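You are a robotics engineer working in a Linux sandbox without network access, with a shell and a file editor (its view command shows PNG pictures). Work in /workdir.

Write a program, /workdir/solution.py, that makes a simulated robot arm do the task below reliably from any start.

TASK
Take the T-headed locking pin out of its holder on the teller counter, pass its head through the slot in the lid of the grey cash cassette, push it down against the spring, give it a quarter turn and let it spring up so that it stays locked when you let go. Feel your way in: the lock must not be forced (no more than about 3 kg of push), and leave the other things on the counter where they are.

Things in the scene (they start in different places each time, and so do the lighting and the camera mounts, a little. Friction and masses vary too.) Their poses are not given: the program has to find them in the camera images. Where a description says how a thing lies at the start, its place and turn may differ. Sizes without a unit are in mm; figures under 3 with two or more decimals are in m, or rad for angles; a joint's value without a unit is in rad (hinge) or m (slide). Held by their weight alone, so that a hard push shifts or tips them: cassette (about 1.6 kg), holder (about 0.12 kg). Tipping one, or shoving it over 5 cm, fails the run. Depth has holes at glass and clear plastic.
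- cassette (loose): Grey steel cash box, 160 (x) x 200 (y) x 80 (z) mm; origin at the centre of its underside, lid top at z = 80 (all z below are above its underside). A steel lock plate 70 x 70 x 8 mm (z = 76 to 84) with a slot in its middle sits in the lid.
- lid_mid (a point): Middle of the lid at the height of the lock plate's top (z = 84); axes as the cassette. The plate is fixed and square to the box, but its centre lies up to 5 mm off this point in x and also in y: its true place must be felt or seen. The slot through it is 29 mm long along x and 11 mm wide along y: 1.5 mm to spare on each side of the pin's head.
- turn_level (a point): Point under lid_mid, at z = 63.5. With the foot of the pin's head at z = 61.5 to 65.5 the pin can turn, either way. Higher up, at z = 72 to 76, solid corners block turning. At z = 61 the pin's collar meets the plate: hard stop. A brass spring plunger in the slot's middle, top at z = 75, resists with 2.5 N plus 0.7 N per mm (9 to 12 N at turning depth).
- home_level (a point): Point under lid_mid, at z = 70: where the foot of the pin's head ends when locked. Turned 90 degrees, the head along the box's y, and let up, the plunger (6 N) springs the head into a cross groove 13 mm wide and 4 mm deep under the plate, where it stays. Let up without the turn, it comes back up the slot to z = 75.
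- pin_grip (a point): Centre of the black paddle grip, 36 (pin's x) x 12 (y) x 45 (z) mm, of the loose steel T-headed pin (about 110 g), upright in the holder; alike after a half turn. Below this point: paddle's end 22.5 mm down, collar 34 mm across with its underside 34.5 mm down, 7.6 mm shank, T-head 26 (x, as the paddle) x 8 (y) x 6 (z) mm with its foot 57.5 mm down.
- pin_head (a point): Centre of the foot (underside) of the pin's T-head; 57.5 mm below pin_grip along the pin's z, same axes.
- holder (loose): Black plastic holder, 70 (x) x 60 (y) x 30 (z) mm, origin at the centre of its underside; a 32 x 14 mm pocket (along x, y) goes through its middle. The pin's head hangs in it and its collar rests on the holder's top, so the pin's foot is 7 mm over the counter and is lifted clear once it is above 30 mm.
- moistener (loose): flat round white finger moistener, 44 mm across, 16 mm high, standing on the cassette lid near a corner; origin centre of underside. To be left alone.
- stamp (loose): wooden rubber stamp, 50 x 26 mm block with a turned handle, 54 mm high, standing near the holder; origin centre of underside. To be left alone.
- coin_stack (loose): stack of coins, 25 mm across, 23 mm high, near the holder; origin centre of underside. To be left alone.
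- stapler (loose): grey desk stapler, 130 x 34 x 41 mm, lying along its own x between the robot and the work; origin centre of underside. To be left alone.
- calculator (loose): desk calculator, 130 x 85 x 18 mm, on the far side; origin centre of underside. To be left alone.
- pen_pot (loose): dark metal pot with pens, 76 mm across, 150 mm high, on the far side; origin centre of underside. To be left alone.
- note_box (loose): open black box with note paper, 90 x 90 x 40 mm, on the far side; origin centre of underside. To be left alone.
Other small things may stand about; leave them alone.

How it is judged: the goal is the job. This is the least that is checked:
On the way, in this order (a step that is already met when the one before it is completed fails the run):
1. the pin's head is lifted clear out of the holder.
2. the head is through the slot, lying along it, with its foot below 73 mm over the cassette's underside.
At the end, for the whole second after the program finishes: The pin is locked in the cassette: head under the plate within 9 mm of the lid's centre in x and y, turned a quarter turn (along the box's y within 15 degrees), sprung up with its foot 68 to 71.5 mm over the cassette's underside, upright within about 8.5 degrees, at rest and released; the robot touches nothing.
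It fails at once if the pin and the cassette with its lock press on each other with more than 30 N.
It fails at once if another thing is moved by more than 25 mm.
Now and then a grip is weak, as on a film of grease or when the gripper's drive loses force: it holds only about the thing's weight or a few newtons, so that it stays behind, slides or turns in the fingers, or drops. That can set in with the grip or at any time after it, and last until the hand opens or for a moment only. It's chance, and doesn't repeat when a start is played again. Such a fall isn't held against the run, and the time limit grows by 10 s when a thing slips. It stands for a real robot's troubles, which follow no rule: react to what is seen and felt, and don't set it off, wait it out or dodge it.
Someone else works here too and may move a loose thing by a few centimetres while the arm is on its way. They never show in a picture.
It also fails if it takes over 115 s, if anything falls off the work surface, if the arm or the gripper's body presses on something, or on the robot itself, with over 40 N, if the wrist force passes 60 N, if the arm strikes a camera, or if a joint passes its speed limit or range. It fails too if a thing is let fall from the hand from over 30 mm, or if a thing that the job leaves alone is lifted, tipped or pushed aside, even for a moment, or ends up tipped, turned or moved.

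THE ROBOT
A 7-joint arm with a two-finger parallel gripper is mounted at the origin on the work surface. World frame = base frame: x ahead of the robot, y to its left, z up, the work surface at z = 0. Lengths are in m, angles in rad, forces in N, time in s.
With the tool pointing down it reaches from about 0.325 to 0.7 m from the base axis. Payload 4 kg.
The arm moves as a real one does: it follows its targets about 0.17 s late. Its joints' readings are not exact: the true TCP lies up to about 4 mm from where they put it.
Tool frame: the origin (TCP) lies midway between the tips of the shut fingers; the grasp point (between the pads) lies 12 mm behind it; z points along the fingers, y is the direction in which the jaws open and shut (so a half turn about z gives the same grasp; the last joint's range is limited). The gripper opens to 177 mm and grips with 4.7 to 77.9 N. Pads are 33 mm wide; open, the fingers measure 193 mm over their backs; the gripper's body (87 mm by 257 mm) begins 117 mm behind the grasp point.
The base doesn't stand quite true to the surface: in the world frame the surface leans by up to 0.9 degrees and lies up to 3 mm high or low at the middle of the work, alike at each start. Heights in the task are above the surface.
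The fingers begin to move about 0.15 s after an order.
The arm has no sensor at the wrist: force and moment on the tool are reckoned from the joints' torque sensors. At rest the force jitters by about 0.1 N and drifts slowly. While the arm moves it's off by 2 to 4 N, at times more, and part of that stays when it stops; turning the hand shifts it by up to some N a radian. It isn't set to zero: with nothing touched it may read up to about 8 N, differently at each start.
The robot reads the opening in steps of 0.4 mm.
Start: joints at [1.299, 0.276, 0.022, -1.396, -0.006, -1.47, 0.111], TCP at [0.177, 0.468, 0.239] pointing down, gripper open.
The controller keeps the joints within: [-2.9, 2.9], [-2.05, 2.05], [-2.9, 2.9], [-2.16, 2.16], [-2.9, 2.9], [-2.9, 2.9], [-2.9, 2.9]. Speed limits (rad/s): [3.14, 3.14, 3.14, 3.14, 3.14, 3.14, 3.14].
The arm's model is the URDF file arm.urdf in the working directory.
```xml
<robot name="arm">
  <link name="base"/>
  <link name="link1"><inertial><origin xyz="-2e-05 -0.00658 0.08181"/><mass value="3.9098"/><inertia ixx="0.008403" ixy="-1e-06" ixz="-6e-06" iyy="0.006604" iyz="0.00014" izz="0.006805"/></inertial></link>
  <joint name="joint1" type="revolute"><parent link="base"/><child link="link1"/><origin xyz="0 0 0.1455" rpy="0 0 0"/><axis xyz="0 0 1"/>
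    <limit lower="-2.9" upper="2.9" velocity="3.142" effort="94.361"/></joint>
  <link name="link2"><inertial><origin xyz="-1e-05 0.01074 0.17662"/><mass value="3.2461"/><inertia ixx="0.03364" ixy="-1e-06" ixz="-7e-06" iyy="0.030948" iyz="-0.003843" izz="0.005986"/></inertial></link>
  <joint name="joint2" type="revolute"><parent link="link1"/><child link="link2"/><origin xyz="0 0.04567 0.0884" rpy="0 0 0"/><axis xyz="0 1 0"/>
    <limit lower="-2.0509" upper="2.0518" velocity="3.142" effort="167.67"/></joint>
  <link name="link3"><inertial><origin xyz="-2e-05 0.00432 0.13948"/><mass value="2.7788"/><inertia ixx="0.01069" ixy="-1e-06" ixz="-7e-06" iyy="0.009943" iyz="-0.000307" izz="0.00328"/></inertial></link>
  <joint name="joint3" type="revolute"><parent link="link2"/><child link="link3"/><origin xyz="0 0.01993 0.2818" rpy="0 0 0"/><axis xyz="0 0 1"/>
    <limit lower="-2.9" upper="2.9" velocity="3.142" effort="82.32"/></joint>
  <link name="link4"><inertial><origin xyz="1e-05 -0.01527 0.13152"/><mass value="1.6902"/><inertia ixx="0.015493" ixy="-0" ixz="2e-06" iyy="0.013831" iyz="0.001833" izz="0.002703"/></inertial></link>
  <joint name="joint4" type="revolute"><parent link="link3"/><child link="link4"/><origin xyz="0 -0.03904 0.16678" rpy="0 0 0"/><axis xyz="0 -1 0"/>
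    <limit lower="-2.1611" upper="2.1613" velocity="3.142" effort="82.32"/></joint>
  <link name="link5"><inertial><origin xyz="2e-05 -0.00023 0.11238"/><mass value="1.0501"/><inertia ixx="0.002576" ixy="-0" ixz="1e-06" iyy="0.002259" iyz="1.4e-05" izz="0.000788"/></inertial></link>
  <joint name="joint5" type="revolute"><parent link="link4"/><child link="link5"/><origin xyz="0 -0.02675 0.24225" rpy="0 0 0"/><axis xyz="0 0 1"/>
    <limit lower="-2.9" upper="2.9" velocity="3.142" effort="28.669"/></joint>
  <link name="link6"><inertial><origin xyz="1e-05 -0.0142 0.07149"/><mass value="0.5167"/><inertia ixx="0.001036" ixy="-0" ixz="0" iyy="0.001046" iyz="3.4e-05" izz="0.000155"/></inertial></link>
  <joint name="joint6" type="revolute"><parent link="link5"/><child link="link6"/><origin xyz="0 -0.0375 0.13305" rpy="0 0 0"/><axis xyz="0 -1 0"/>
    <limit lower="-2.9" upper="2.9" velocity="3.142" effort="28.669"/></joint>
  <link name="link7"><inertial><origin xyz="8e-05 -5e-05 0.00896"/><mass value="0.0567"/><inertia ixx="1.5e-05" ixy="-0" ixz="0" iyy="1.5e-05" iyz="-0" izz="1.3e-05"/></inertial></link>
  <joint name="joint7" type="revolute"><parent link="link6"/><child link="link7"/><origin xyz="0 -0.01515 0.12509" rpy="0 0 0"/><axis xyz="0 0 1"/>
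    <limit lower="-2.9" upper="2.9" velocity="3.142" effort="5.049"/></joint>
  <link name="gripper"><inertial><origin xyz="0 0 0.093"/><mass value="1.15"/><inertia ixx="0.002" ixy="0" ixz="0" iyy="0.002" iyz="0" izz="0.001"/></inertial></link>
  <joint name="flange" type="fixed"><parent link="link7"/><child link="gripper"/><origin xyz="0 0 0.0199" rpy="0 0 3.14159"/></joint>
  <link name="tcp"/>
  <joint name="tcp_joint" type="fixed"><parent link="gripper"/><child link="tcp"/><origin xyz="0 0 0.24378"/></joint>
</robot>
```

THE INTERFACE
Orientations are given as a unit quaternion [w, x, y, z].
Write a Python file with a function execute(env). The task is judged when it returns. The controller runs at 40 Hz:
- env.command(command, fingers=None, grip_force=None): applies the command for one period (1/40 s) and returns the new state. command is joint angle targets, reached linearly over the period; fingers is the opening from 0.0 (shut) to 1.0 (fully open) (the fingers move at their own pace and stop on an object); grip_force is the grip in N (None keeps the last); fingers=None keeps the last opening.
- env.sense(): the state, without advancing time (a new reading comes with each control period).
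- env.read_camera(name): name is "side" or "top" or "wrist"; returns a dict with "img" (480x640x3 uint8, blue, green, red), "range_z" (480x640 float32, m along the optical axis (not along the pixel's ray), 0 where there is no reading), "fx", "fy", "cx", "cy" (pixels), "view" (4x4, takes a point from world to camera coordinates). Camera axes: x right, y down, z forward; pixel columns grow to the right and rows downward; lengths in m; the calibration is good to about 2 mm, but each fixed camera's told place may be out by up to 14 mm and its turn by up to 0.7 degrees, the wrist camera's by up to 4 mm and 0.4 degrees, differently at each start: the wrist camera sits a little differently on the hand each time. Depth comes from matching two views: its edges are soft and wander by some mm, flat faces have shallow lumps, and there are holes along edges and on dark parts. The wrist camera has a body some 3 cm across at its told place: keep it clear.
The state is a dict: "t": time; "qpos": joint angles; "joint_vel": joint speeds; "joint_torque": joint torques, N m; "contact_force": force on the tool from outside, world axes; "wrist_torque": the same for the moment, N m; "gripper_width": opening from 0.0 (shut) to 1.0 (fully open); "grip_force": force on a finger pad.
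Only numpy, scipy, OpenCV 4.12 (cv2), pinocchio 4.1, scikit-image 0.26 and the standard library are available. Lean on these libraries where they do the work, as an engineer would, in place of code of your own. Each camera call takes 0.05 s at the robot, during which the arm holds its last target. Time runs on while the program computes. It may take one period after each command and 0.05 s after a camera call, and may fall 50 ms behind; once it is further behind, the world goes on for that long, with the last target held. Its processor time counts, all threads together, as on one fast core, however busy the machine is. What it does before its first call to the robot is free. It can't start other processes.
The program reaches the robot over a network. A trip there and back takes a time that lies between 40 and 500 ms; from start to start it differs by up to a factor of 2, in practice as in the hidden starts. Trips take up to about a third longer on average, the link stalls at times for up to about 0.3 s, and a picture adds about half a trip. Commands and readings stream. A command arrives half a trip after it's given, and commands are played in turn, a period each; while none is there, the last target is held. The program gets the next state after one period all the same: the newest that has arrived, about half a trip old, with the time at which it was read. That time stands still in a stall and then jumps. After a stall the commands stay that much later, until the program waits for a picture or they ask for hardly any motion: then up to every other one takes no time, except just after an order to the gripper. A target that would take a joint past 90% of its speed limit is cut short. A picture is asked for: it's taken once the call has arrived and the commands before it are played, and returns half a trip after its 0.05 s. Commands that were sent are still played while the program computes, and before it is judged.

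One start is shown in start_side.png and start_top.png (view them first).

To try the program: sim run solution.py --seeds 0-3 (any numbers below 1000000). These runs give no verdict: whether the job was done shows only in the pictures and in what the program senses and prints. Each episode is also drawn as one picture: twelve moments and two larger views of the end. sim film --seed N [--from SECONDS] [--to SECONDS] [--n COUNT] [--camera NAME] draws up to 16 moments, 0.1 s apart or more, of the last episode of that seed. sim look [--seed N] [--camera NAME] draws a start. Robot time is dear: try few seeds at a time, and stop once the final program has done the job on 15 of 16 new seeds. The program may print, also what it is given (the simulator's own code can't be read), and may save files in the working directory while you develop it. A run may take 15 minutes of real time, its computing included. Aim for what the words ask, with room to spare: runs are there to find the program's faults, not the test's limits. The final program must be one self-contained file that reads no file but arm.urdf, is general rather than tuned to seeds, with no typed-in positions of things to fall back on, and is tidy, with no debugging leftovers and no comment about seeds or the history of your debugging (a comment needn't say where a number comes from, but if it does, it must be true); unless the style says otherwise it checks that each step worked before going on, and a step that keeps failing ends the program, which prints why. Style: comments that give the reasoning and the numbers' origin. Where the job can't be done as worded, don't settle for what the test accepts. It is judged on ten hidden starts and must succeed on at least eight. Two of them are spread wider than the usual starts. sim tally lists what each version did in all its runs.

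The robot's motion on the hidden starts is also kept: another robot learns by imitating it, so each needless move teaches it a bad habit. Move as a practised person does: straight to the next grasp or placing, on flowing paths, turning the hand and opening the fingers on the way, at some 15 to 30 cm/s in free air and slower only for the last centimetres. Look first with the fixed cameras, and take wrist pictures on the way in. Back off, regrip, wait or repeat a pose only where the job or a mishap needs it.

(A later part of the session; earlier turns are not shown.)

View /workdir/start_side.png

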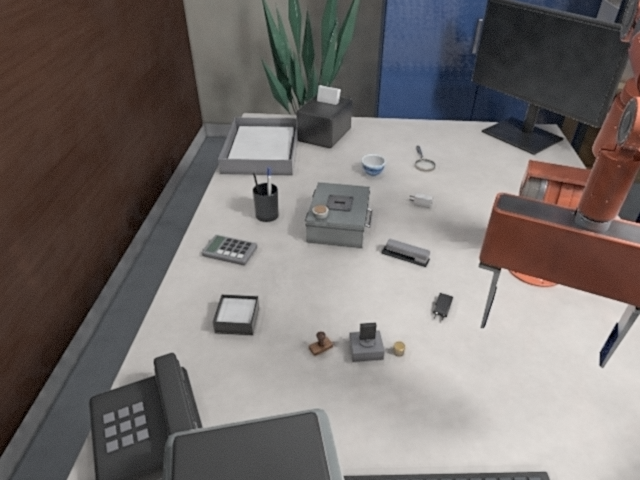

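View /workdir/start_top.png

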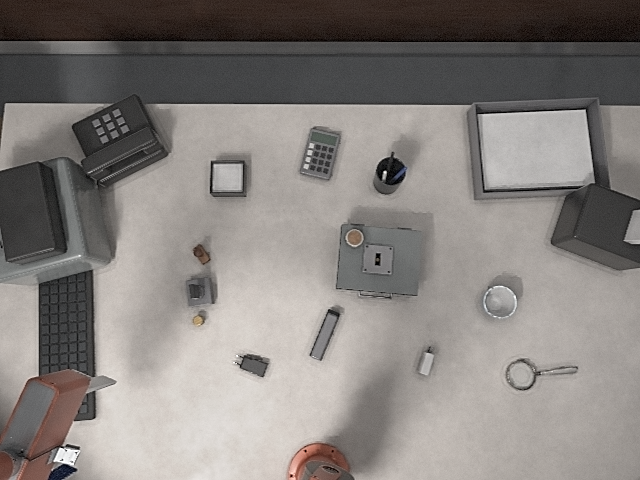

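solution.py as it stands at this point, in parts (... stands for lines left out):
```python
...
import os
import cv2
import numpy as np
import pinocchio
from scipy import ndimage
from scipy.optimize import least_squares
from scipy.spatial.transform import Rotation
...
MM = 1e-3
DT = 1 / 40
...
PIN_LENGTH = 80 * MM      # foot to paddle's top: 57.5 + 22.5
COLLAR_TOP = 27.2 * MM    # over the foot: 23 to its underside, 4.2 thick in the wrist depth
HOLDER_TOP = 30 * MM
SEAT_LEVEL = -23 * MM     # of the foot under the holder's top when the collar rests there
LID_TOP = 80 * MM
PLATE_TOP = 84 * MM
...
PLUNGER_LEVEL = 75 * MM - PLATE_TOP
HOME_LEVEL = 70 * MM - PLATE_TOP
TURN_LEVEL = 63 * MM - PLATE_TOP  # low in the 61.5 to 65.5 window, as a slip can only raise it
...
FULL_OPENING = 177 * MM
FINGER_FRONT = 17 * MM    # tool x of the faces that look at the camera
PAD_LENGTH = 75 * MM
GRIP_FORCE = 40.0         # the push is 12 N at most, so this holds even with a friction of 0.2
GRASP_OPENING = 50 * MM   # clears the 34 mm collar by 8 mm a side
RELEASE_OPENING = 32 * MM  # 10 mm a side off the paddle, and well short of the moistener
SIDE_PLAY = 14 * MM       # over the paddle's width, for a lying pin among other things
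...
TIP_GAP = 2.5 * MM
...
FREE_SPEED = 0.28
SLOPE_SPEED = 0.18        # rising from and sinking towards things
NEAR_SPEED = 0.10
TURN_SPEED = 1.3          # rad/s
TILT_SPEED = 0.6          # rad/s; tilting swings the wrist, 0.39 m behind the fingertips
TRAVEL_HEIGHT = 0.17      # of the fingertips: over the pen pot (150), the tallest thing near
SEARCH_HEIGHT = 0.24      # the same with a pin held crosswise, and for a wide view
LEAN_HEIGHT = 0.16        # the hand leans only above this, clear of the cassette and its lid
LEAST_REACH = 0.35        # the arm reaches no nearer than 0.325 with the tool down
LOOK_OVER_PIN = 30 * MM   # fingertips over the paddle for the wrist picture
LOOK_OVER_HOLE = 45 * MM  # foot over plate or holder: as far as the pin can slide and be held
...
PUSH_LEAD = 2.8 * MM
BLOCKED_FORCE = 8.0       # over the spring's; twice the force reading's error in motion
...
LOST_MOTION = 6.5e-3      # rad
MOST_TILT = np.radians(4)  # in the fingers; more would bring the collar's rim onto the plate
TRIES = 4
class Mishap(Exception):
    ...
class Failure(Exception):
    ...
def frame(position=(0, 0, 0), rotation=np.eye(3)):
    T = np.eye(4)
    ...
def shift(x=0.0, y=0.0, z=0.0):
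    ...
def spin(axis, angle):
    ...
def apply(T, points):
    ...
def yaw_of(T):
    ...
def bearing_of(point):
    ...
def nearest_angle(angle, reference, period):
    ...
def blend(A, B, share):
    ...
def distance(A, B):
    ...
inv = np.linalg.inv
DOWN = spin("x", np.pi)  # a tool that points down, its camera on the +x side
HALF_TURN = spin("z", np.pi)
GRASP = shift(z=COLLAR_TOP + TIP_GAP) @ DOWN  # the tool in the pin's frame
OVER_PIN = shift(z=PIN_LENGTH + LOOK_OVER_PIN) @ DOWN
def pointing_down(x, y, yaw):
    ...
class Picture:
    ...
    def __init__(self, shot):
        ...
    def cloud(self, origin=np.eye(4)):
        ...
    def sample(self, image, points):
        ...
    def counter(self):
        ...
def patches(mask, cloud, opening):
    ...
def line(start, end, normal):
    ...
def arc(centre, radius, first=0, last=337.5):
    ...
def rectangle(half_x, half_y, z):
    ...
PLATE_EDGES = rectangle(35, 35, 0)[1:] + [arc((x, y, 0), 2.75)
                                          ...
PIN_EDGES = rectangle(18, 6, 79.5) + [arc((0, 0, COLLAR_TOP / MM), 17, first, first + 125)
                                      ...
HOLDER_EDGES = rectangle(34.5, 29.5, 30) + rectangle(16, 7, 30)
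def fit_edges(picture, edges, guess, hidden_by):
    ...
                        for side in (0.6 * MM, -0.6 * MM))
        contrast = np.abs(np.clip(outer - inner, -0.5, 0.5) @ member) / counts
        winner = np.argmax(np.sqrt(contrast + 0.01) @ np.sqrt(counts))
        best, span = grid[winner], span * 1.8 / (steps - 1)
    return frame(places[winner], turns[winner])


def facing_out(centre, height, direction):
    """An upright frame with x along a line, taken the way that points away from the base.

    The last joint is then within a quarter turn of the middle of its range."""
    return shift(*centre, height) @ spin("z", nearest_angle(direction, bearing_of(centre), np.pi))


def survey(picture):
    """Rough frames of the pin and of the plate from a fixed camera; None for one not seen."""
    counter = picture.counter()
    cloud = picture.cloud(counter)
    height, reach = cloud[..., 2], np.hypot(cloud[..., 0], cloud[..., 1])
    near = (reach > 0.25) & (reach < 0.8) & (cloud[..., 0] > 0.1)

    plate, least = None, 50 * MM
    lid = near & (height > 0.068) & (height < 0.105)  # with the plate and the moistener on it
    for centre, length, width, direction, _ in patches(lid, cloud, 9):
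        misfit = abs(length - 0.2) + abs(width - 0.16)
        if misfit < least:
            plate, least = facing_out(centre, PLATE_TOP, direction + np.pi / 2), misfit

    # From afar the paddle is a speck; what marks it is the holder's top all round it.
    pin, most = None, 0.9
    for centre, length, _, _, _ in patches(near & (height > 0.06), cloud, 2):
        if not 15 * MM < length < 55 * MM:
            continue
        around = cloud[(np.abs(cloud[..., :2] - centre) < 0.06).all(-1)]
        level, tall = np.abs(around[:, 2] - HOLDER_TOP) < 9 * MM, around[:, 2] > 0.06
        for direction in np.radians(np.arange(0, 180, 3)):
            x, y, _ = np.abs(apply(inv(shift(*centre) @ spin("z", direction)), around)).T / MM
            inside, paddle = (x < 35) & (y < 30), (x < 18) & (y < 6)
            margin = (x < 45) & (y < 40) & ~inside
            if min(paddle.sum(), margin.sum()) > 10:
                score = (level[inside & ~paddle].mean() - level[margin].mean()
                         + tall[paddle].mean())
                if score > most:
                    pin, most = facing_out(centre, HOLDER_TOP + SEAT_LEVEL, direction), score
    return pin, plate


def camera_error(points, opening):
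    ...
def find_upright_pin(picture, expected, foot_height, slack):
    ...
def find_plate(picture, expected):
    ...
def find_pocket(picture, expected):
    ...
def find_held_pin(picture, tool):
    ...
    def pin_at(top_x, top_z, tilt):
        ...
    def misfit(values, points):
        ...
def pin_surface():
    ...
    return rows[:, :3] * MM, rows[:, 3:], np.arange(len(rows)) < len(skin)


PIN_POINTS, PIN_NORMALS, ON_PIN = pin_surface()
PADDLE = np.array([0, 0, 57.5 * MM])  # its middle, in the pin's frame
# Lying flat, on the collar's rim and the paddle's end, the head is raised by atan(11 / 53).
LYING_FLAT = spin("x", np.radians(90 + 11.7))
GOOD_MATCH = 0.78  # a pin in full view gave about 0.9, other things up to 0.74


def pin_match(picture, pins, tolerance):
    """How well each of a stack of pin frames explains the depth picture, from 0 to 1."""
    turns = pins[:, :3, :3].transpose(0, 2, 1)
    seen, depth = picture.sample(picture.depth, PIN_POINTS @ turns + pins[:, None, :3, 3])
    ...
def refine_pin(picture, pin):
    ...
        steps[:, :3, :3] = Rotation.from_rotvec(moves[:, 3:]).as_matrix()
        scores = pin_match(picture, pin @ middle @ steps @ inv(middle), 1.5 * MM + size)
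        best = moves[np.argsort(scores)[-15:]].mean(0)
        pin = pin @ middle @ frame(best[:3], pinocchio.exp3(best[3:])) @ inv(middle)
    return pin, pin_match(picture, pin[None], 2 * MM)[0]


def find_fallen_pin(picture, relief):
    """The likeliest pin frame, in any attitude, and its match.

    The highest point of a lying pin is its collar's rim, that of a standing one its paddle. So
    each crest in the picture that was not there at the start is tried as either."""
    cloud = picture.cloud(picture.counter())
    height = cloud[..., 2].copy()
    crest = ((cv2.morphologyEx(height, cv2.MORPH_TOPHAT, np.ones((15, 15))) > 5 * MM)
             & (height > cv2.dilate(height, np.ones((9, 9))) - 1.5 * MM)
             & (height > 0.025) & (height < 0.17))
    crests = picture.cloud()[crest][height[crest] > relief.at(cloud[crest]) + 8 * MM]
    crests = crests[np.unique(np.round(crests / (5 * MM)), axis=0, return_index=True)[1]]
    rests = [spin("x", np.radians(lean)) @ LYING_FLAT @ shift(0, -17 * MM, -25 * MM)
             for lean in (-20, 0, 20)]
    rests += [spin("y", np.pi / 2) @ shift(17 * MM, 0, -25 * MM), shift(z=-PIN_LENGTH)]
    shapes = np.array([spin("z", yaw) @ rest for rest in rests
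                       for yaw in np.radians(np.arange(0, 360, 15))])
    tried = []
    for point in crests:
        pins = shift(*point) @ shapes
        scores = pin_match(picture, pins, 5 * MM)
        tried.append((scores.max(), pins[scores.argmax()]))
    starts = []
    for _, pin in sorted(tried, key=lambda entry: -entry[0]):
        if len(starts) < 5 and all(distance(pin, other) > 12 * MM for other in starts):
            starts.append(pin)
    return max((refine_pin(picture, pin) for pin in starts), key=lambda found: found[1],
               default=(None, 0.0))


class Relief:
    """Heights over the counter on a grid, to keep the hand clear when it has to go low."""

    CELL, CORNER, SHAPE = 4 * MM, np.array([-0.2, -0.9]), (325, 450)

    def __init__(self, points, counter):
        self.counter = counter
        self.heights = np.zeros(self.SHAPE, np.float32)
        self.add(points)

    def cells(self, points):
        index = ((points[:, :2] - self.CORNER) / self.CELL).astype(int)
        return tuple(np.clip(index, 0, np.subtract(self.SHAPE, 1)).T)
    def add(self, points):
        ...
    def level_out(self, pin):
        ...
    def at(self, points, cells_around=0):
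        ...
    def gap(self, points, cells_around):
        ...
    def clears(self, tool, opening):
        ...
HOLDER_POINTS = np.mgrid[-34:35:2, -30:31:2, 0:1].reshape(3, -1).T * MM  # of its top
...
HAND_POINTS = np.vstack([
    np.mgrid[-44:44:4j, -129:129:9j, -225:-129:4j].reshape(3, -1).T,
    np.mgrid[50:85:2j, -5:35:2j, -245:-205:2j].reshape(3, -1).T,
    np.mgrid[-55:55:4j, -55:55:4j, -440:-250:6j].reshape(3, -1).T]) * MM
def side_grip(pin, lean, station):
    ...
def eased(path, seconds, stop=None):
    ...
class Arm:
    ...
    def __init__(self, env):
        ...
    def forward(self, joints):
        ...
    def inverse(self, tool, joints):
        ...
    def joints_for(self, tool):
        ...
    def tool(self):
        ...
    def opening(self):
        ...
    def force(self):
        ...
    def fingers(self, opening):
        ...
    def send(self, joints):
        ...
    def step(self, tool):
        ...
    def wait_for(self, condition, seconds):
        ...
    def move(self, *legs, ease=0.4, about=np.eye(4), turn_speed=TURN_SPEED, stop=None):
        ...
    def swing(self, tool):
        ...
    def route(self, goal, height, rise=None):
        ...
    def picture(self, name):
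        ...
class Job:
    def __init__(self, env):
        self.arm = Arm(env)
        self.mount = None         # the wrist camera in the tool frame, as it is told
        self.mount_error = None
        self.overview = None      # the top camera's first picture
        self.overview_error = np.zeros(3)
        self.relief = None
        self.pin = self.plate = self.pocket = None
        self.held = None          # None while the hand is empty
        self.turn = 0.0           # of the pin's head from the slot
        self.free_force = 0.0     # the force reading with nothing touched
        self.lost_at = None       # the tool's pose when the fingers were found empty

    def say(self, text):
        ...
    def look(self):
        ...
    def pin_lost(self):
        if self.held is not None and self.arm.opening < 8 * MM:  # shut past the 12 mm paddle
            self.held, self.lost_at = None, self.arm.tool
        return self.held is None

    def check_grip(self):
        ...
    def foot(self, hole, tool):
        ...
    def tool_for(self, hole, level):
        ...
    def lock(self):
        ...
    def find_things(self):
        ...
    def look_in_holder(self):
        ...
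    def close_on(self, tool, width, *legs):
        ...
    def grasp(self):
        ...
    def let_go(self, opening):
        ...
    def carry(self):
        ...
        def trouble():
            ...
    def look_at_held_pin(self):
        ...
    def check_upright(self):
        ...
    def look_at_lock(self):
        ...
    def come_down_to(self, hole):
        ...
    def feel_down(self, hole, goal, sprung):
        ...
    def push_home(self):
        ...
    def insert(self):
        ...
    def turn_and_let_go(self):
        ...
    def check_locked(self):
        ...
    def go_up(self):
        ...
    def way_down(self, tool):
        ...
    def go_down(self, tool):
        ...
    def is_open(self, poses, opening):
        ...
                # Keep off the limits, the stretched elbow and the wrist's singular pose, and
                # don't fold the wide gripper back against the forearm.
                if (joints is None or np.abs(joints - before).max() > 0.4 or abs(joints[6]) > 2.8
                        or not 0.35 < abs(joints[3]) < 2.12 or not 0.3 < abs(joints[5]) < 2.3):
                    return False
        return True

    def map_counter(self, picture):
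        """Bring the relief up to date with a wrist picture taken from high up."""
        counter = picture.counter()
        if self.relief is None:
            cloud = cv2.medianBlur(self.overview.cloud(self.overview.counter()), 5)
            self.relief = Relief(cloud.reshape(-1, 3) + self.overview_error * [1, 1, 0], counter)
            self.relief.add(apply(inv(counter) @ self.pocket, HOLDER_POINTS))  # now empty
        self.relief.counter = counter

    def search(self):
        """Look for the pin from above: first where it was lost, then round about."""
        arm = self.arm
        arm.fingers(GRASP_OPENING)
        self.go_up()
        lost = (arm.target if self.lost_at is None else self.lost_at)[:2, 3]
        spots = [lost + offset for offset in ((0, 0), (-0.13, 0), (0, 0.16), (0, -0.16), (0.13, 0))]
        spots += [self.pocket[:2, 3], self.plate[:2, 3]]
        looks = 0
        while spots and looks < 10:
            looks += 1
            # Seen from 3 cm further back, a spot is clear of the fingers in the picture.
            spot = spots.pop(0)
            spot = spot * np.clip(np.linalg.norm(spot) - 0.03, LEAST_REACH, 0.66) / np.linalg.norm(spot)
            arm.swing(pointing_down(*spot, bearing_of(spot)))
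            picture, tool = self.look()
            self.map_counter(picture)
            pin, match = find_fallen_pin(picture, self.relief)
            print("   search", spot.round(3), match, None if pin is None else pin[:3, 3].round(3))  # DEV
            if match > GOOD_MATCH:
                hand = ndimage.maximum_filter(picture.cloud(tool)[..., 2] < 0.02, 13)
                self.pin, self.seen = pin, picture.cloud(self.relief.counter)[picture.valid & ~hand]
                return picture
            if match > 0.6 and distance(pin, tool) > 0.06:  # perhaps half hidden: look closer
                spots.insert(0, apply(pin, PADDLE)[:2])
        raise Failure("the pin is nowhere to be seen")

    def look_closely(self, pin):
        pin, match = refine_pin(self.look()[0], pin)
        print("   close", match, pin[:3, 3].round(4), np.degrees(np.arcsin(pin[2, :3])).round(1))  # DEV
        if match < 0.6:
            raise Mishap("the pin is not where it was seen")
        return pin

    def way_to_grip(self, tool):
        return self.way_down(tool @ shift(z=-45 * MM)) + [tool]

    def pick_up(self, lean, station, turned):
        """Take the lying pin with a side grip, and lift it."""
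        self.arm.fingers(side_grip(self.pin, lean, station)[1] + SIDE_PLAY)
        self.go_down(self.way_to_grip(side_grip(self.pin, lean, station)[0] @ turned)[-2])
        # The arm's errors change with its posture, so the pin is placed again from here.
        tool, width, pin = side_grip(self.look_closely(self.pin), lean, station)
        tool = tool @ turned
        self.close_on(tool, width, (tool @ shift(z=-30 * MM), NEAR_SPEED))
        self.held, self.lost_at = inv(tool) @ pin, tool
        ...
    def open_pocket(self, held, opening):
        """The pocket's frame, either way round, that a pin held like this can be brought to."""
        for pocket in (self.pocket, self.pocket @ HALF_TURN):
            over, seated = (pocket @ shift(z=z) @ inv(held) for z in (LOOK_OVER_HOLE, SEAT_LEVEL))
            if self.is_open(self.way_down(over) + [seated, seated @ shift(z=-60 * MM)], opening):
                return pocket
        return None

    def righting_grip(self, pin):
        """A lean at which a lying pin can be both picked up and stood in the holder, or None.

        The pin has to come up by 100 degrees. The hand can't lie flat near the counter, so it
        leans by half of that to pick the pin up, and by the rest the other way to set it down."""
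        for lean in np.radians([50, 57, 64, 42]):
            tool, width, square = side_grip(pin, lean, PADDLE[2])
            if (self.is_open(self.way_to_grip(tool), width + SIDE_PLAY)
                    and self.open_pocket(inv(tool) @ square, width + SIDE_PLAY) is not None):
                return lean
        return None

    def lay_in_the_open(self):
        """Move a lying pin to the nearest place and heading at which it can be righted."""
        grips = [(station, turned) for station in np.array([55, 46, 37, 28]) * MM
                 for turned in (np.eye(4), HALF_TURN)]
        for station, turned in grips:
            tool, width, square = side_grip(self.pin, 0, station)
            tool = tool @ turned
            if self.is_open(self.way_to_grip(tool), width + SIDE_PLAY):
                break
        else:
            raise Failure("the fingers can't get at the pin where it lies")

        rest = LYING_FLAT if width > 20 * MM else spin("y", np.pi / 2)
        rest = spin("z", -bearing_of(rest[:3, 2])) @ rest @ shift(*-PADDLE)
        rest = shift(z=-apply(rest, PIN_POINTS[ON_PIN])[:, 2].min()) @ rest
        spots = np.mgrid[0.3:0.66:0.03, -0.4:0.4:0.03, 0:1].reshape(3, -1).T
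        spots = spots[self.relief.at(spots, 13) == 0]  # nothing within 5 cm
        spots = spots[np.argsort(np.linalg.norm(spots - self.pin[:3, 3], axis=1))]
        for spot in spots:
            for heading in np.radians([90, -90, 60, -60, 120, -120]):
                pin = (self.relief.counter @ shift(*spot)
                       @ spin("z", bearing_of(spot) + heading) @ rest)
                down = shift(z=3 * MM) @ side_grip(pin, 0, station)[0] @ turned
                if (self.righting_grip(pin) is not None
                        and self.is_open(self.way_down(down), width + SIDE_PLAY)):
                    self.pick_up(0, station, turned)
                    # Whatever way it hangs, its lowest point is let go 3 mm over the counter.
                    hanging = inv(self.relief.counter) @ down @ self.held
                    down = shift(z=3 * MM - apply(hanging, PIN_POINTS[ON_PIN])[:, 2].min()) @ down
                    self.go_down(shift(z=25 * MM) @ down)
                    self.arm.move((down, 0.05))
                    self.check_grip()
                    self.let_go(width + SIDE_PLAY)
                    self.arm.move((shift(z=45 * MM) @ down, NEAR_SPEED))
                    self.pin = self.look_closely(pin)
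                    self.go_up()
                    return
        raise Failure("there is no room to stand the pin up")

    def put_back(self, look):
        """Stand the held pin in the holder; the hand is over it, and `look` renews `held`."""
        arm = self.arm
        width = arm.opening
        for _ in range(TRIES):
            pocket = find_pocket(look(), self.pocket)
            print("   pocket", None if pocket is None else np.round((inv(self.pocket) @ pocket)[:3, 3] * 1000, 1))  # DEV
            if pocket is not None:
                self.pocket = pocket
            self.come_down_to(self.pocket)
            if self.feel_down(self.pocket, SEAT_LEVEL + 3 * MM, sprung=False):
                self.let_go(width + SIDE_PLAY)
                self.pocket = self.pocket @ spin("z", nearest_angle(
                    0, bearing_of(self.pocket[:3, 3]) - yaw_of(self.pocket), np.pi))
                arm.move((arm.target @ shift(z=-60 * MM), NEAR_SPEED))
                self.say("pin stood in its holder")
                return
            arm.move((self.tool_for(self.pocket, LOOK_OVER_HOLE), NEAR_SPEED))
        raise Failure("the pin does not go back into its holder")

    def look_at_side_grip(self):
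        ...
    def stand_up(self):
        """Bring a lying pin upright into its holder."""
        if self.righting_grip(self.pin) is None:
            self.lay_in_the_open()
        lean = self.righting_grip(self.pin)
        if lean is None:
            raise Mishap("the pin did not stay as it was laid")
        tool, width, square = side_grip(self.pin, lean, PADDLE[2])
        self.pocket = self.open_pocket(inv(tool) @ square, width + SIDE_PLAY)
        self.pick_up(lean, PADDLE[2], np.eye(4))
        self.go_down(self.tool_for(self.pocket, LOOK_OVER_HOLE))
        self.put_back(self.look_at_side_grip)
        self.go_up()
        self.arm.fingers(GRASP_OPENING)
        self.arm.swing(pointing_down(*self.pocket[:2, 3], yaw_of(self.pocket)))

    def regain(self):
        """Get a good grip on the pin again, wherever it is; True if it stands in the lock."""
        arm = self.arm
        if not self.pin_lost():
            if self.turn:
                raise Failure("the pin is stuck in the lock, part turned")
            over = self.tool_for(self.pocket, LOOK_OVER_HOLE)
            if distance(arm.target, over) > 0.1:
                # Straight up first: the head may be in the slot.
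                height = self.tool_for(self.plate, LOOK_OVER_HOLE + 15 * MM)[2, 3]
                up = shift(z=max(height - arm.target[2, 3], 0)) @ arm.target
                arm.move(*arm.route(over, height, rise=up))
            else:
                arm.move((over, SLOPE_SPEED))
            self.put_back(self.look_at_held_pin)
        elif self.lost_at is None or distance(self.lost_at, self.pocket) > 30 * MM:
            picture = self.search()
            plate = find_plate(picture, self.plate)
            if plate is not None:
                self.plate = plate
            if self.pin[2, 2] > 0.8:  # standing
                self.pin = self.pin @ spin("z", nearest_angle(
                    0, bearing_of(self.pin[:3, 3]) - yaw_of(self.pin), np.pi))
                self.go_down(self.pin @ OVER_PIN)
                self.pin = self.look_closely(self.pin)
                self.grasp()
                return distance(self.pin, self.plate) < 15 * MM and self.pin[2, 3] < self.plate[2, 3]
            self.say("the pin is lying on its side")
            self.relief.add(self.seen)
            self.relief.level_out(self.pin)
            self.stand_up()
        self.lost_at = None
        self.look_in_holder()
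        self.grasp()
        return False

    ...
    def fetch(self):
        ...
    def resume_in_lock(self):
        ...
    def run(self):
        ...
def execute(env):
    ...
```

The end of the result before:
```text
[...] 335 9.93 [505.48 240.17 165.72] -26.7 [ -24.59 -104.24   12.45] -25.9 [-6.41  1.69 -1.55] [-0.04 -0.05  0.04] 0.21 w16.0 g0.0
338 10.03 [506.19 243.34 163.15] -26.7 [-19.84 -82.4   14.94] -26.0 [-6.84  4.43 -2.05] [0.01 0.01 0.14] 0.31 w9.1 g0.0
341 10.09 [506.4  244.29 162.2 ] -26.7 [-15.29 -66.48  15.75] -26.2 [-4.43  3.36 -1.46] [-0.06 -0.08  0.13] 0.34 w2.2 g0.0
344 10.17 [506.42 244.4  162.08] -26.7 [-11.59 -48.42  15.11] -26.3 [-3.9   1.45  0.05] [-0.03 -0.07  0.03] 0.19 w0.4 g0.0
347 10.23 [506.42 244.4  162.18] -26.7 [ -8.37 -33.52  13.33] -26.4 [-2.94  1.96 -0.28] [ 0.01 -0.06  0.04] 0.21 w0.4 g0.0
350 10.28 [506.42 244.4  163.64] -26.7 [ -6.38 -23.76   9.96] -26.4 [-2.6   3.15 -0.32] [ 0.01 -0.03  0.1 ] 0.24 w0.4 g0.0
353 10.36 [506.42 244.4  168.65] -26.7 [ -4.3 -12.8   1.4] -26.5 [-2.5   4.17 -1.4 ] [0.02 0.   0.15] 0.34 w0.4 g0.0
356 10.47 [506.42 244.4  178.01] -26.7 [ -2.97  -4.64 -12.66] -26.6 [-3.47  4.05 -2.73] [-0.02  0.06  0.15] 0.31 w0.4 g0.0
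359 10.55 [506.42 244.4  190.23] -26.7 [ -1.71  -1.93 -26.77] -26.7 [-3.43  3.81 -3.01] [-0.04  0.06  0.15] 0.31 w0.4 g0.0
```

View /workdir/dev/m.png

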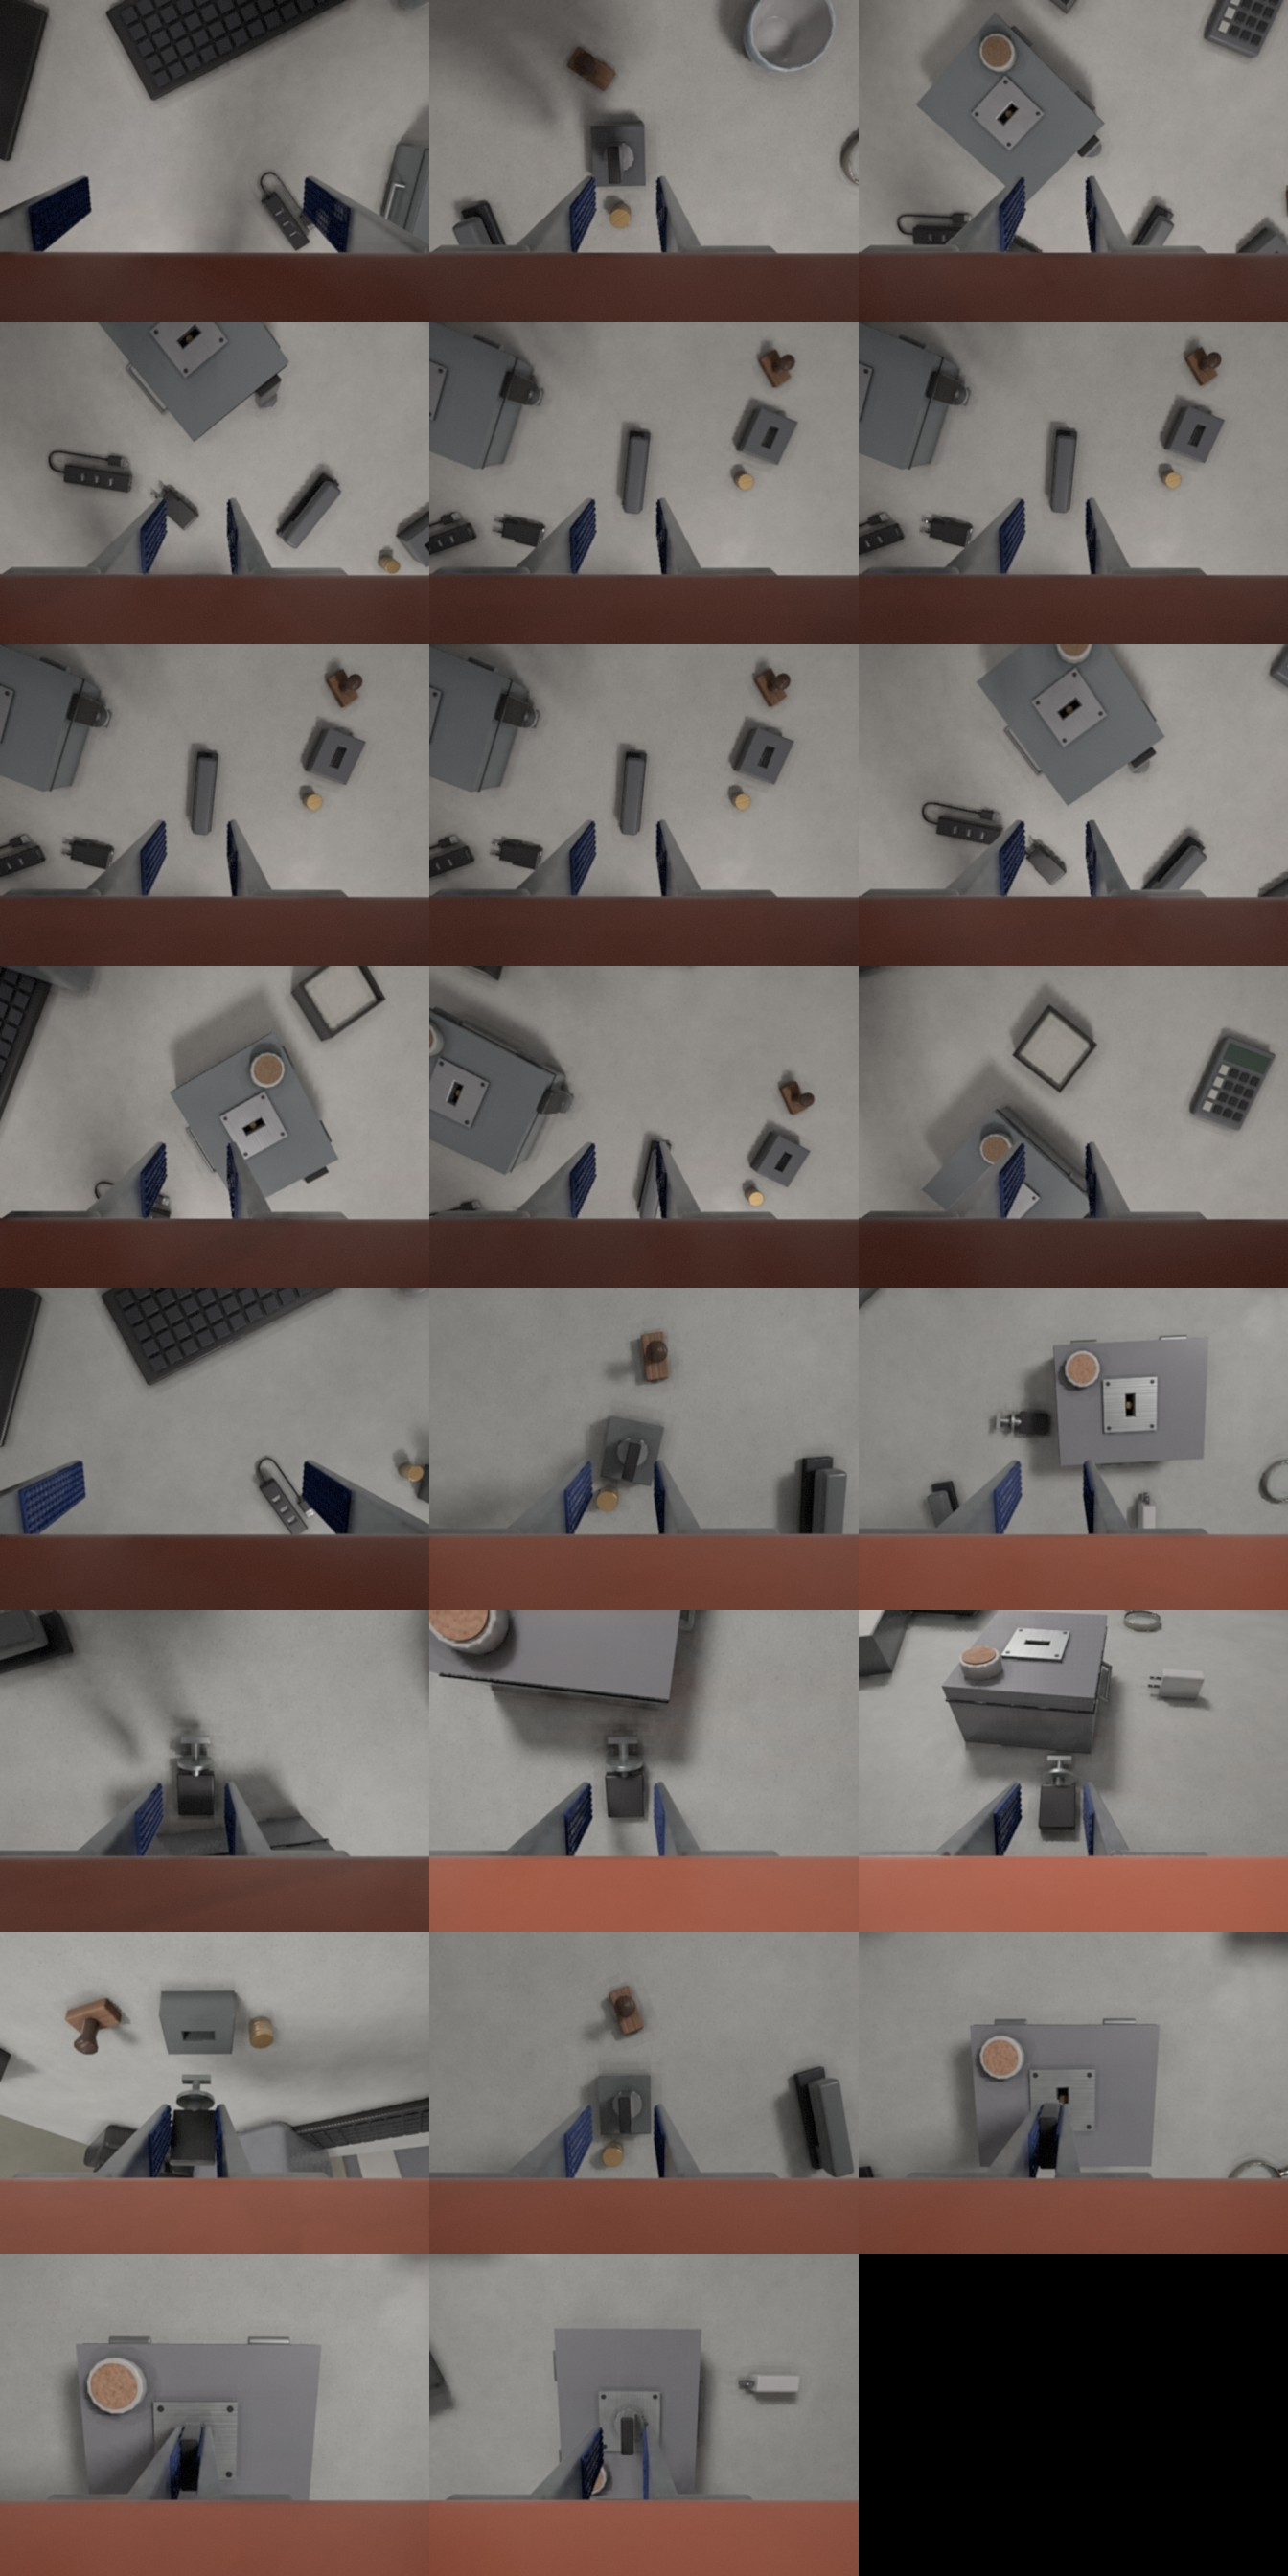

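```bash
cd /workdir; python3 - <<'E'
s=open('solution.py').read()
a=s.index("def find_fallen_pin"); b=s.index("class Relief")
s=s[:a]+'''def resting_shapes():
    """Pin frames in the attitudes a fall can leave, each with its most exposed point at the
    origin: the top of the collar's rim, or of the paddle if the pin stands upright."""
    flat = [spin("x", np.radians(tilt)) @ shift(0, -17 * MM, -25 * MM)
            for tilt in (122, 102, 82, 62, 42, 22)]
    on_edge = [spin("y", np.radians(tilt)) @ shift(17 * MM, 0, -25 * MM) for tilt in (90, 55, 25)]
    return np.array([spin("z", yaw) @ rest for rest in flat + on_edge + [shift(z=-PIN_LENGTH)]
                     for yaw in np.radians(np.arange(0, 360, 15))])


def find_fallen_pin(picture, relief):
    """The likeliest pin frame among what was not there at the start, and its match."""
    def is_new(points, cells_around):
        points = apply(inv(relief.counter), points)
        over = points[:, 2] - relief.at(points, cells_around)
        return (over > 6 * MM) & (points[:, 2] > 8 * MM) & (points[:, 2] < 0.17)

    # Leave out the steep fringes of the depth, and go in steps of 5 mm.
    smooth = cv2.morphologyEx(picture.depth, cv2.MORPH_GRADIENT, np.ones((3, 3))) < 12 * MM
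    points = picture.cloud()[smooth & picture.valid][::2]
    points = points[is_new(points, 3)]
    points = points[np.unique(np.round(points / (5 * MM)), axis=0, return_index=True)[1]]
    shapes, tried = resting_shapes(), []
    for point in points[::len(points) // 400 + 1]:
        pins = shift(*point) @ shapes
        scores = pin_match(picture, pins, 5 * MM)
        tried.append((scores.max(), pins[scores.argmax()]))
    starts = []
    for _, pin in sorted(tried, key=lambda entry: -entry[0]):
        if (len(starts) < 5 and all(distance(pin, other) > 12 * MM for other in starts)
                and is_new(apply(pin, PIN_POINTS[ON_PIN]), 0).mean() > 0.5):
            starts.append(pin)
    return max((refine_pin(picture, pin) for pin in starts), key=lambda found: found[1],
               default=(None, 0.0))


'''+s[b:]
a=s.index("    def map_counter"); b=s.index("    def look_closely")
s=s[:a]+'''    def search(self):
        """Look for the pin from above, and map what stands around it."""
        arm = self.arm
        arm.fingers(GRASP_OPENING)
        self.go_up()
        cloud = cv2.medianBlur(self.overview.cloud(self.overview.counter()), 5)
        self.relief = Relief(cloud.reshape(-1, 3) + self.overview_error * [1, 1, 0])
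        self.relief.add(apply(self.pocket, HOLDER_POINTS) * [1, 1, 0] + [0, 0, HOLDER_TOP])

        # The hand had moved on by the time the fingers were found shut. A pin close to the
        # cassette shows from one side only, so the spots to look from lie all round.
        lost = (arm.target if self.lost_at is None else self.lost_at)[:2, 3]
        back = (self.pocket - self.plate)[:2, 3] / distance(self.pocket, self.plate)
        spots = [lost + 0.06 * back, lost + 0.2 * back, lost - 0.1 * back, lost + (0.12, 0),
                 lost - (0.12, 0), self.pocket[:2, 3], self.plate[:2, 3]]
        best = (0.0,)
        for spot in spots:
            # Seen from 3 cm further back, a spot is clear of the fingers in the picture.
            reach = np.clip(np.linalg.norm(spot) - 0.03, LEAST_REACH, 0.66)
            arm.swing(pointing_down(*spot * reach / np.linalg.norm(spot), bearing_of(spot)))
            picture, tool = self.look()
            self.relief.counter = picture.counter()
            pin, match = find_fallen_pin(picture, self.relief)
            print("   search", spot.round(3), match, None if pin is None else pin[:3, 3].round(3))  # DEV
            if match > best[0]:
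                best = match, pin, picture, tool
            if match > GOOD_MATCH:
                break
        if best[0] < FAIR_MATCH:
            raise Failure("the pin is nowhere to be seen")

        _, self.pin, picture, tool = best
        self.relief.counter = picture.counter()
        hand = ndimage.maximum_filter(picture.cloud(tool)[..., 2] < 0.02, 13)
        self.relief.add(picture.cloud(self.relief.counter)[picture.valid & ~hand])
        self.relief.level_out(self.pin)
        plate = find_plate(picture, self.plate)
        if plate is not None:
            self.plate = plate

'''+s[b:]
s=s.replace('''    def __init__(self, points, counter):
        self.counter = counter
''','''    def __init__(self, points):
        self.counter = np.eye(4)  # the counter's frame in the world
''')
s=s.replace("GOOD_MATCH = 0.78  # a pin in full view gave about 0.9, other things up to 0.74","GOOD_MATCH, FAIR_MATCH = 0.72, 0.55  # a pin in full view gives 0.9, one half hidden 0.6")
s=s.replace("if match < 0.6:","if match < FAIR_MATCH:")
a=s.index("    def righting_grip"); b=s.index("        rest = LYING_FLAT if")
s=s[:a]+'''    def grips(self, pin, leans):
        """The side grips on a fallen pin that the hand has room for, as (lean, station, turned)."""
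        for lean in np.radians(leans):
            for station in np.array([57] if lean else [57, 46, 37, 28]) * MM:
                tool, width, _ = side_grip(pin, lean, station)
                if width < 34 * MM and station < 50 * MM:
                    break  # the pads would shut on the collar
                for turned in [np.eye(4)] if lean else [np.eye(4), HALF_TURN]:
                    if self.is_open(self.way_to_grip(tool @ turned), width + SIDE_PLAY):
                        yield lean, station, turned

    def righting_grip(self, pin):
        """A grip by which a fallen pin can be stood in the holder, with the pocket's frame.

        A lying pin has to come up by 100 degrees. The hand can't lie flat near the counter, so
        it leans by about half of that to pick the pin up, and by the rest the other way to set
        it down. A pin propped up against something needs no lean to be picked up."""
        for lean, station, turned in self.grips(pin, [0] if pin[2, 2] > 0.5 else [50, 57, 64, 42]):
            tool, width, square = side_grip(pin, lean, station)
            pocket = self.open_pocket(inv(tool @ turned) @ square, width + SIDE_PLAY)
            if pocket is not None:
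                return (lean, station, turned), pocket
        return None

    def lay_in_the_open(self):
        """Move a fallen pin to the nearest place and heading at which it can be righted."""
        grip = next(self.grips(self.pin, [0]), None)
        if grip is None:
            raise Failure("the fingers can't get at the pin where it lies")
        _, station, turned = grip
        width = side_grip(self.pin, 0, station)[1]

'''+s[b:]
s=s.replace("self.pick_up(0, station, turned)","self.pick_up(*grip)")
a=s.index("        lean = self.righting_grip(self.pin)\n"); b=s.index("        self.go_down(self.tool_for(self.pocket, LOOK")
s=s[:a]+'''        plan = self.righting_grip(self.pin)
        if plan is None:
            raise Mishap("the pin did not stay as it was laid")
        grip, self.pocket = plan
        self.pick_up(*grip)
'''+s[b:]
a=s.index("            picture = self.search()"); b=s.index("        self.lost_at = None\n        self.look_in")
s=s[:a]+'''            self.search()
            in_lock = (distance(self.pin, self.plate) < 15 * MM
                       and self.pin[2, 3] < self.plate[2, 3])
            if self.pin[2, 2] > 0.8 and (in_lock or distance(self.pin, self.pocket) < 20 * MM):
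                self.pin = turned_out(self.pin)
                self.go_down(self.pin @ OVER_PIN)
                self.pin = self.look_closely(self.pin)
                self.grasp()
                return in_lock
            self.say("the pin has fallen over")
            self.stand_up()
'''+s[b:]
s=s.replace('''                self.pocket = self.pocket @ spin("z", nearest_angle(
                    0, bearing_of(self.pocket[:3, 3]) - yaw_of(self.pocket), np.pi))
''','''                self.pocket = turned_out(self.pocket)
''')
a=s.index("def facing_out"); b=s.index("def survey")
s=s[:a]+'''def turned_out(T):
    """Of a frame and its half turn, the one whose x points away from the base.

    A hand that follows it has its last joint within a quarter turn of the middle of its range."""
    return T if T[:2, 0] @ T[:2, 3] > 0 else T @ HALF_TURN


'''+s[b:]
s=s.replace('''            plate, least = facing_out(centre, PLATE_TOP, direction + np.pi / 2), misfit''','''            plate = turned_out(shift(*centre, PLATE_TOP) @ spin("z", direction + np.pi / 2))
            least = misfit''')
s=s.replace('''                    pin, most = facing_out(centre, HOLDER_TOP + SEAT_LEVEL, direction), score''','''                    pin = turned_out(shift(*centre, HOLDER_TOP + SEAT_LEVEL) @ spin("z", direction))
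                    most = score''')
open('solution.py','w').write(s)
E
cd dev; cat > plan.py <<'E'
import sys; sys.path.insert(0,'/workdir')
from solution import *
import pickle,time
np.set_printoptions(precision=3,suppress=True)
for k,js in ((11,[-2]),(12,[-2]),(13,[-2]),(14,[-2]),(16,[3]),(15,[3,4,5,9,10,11,12])):
  log,pics=pickle.load(open(f'r_{k}.pkl','rb'))
  for i in js:
    class E:
        def sense(s): return log[0][2]
    j=Job(E()); j.overview=Picture(pics[1][3]); pin,j.plate=survey(j.overview)
    p2=find_upright_pin(Picture(pics[2][3]),pin,.007,.004); j.overview_error=(p2-pin)[:3,3]; j.pocket=p2@shift(z=.023)
    X=inv(j.arm.tool)@inv(pics[0][3]['view']); p=Picture(pics[i][3]); j.go_up=lambda:0; j.arm.swing=lambda t:0; n=[0]
    def look():
        n[0]+=1
        if n[0]>1: raise Mishap()
        return p,p.pose@inv(X)
    j.look=look; t=time.time(); print(k,i)
    try: j.search()
    except Mishap: continue
    print('   ',np.degrees(np.arcsin(j.pin[2,:3])),time.time()-t); t=time.time()
    g=j.righting_grip(j.pin); print('   ',None if g is None else g[0][:2],[g[:2] for g in j.grips(j.pin,[0])],time.time()-t)
E
OMP_NUM_THREADS=1 python3 plan.py
```

```text
11 -2
   search [0.163 0.527] 0.7254252067312698 [0.561 0.076 0.025]
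    [ -1.568  78.413 -11.478] 1.3505210876464844
    None [(np.float64(0.0), np.float64(0.046)), (np.float64(0.0), np.float64(0.046)), (np.float64(0.0), np.float64(0.037)), (np.float64(0.0), np.float64(0.037)), (np.float64(0.0), np.float64(0.028)), (np.float64(0.0), np.float64(0.028))] 0.03549647331237793
12 -2
   search [0.18  0.528] 0.9356550876577605 [ 0.464 -0.335  0.111]
    [  3.573  70.703 -18.937] 1.0804569721221924
    None [(np.float64(0.0), np.float64(0.037)), (np.float64(0.0), np.float64(0.037)), (np.float64(0.0), np.float64(0.028)), (np.float64(0.0), np.float64(0.028))] 0.025560379028320312
13 -2
   search [0.173 0.408] 0.8986865942879257 [0.645 0.135 0.019]
    [ -0.153  79.6   -10.398] 1.0759718418121338
    None [(np.float64(0.0), np.float64(0.046)), (np.float64(0.0), np.float64(0.046)), (np.float64(0.0), np.float64(0.037)), (np.float64(0.0), np.float64(0.037)), (np.float64(0.0), np.float64(0.028)), (np.float64(0.0), np.float64(0.028))] 0.03753924369812012
14 -2
   search [0.162 0.409] 0.8765794133622619 [0.391 0.083 0.022]
    [ -0.717  79.016 -10.96 ] 1.1638667583465576
    (np.float64(0.7330382858376184), np.float64(0.057)) [(np.float64(0.0), np.float64(0.057)), (np.float64(0.0), np.float64(0.057)), (np.float64(0.0), np.float64(0.046)), (np.float64(0.0), np.float64(0.046)), (np.float64(0.0), np.float64(0.037)), (np.float64(0.0), np.float64(0.037)), (np.float64(0.0), np.float64(0.028)), (np.float64(0.0), np.float64(0.028))] 0.05879664421081543
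16 3
   search [0.18  0.528] 0.8044714436993 [ 0.525 -0.099  0.027]
    [ -1.19   78.918 -11.017] 0.8789541721343994
    None [(np.float64(0.0), np.float64(0.057)), (np.float64(0.0), np.float64(0.057)), (np.float64(0.0), np.float64(0.046)), (np.float64(0.0), np.float64(0.046)), (np.float64(0.0), np.float64(0.037)), (np.float64(0.0), np.float64(0.037)), (np.float64(0.0), np.float64(0.028)), (np.float64(0.0), np.float64(0.028))] 0.03914022445678711
15 3
   search [0.162 0.409] 0.5431384425773963 [ 0.315  0.293 -0.025]
15 4
   search [0.162 0.409] 0.5222685507879072 [0.456 0.125 0.064]
15 5
   search [0.162 0.409] 0.49732738072412375 [0.461 0.116 0.061]
15 9
   search [0.162 0.409] 0.5537215121077904 [ 0.321  0.294 -0.026]
15 10
   search [0.162 0.409] 0.5484632498780253 [ 0.316  0.274 -0.025]
15 11
   search [0.162 0.409] 0.5903007658705954 [ 0.508  0.101 -0.028]
15 12
   search [0.162 0.409] 0.553993961716774 [0.749 0.254 0.002]
```

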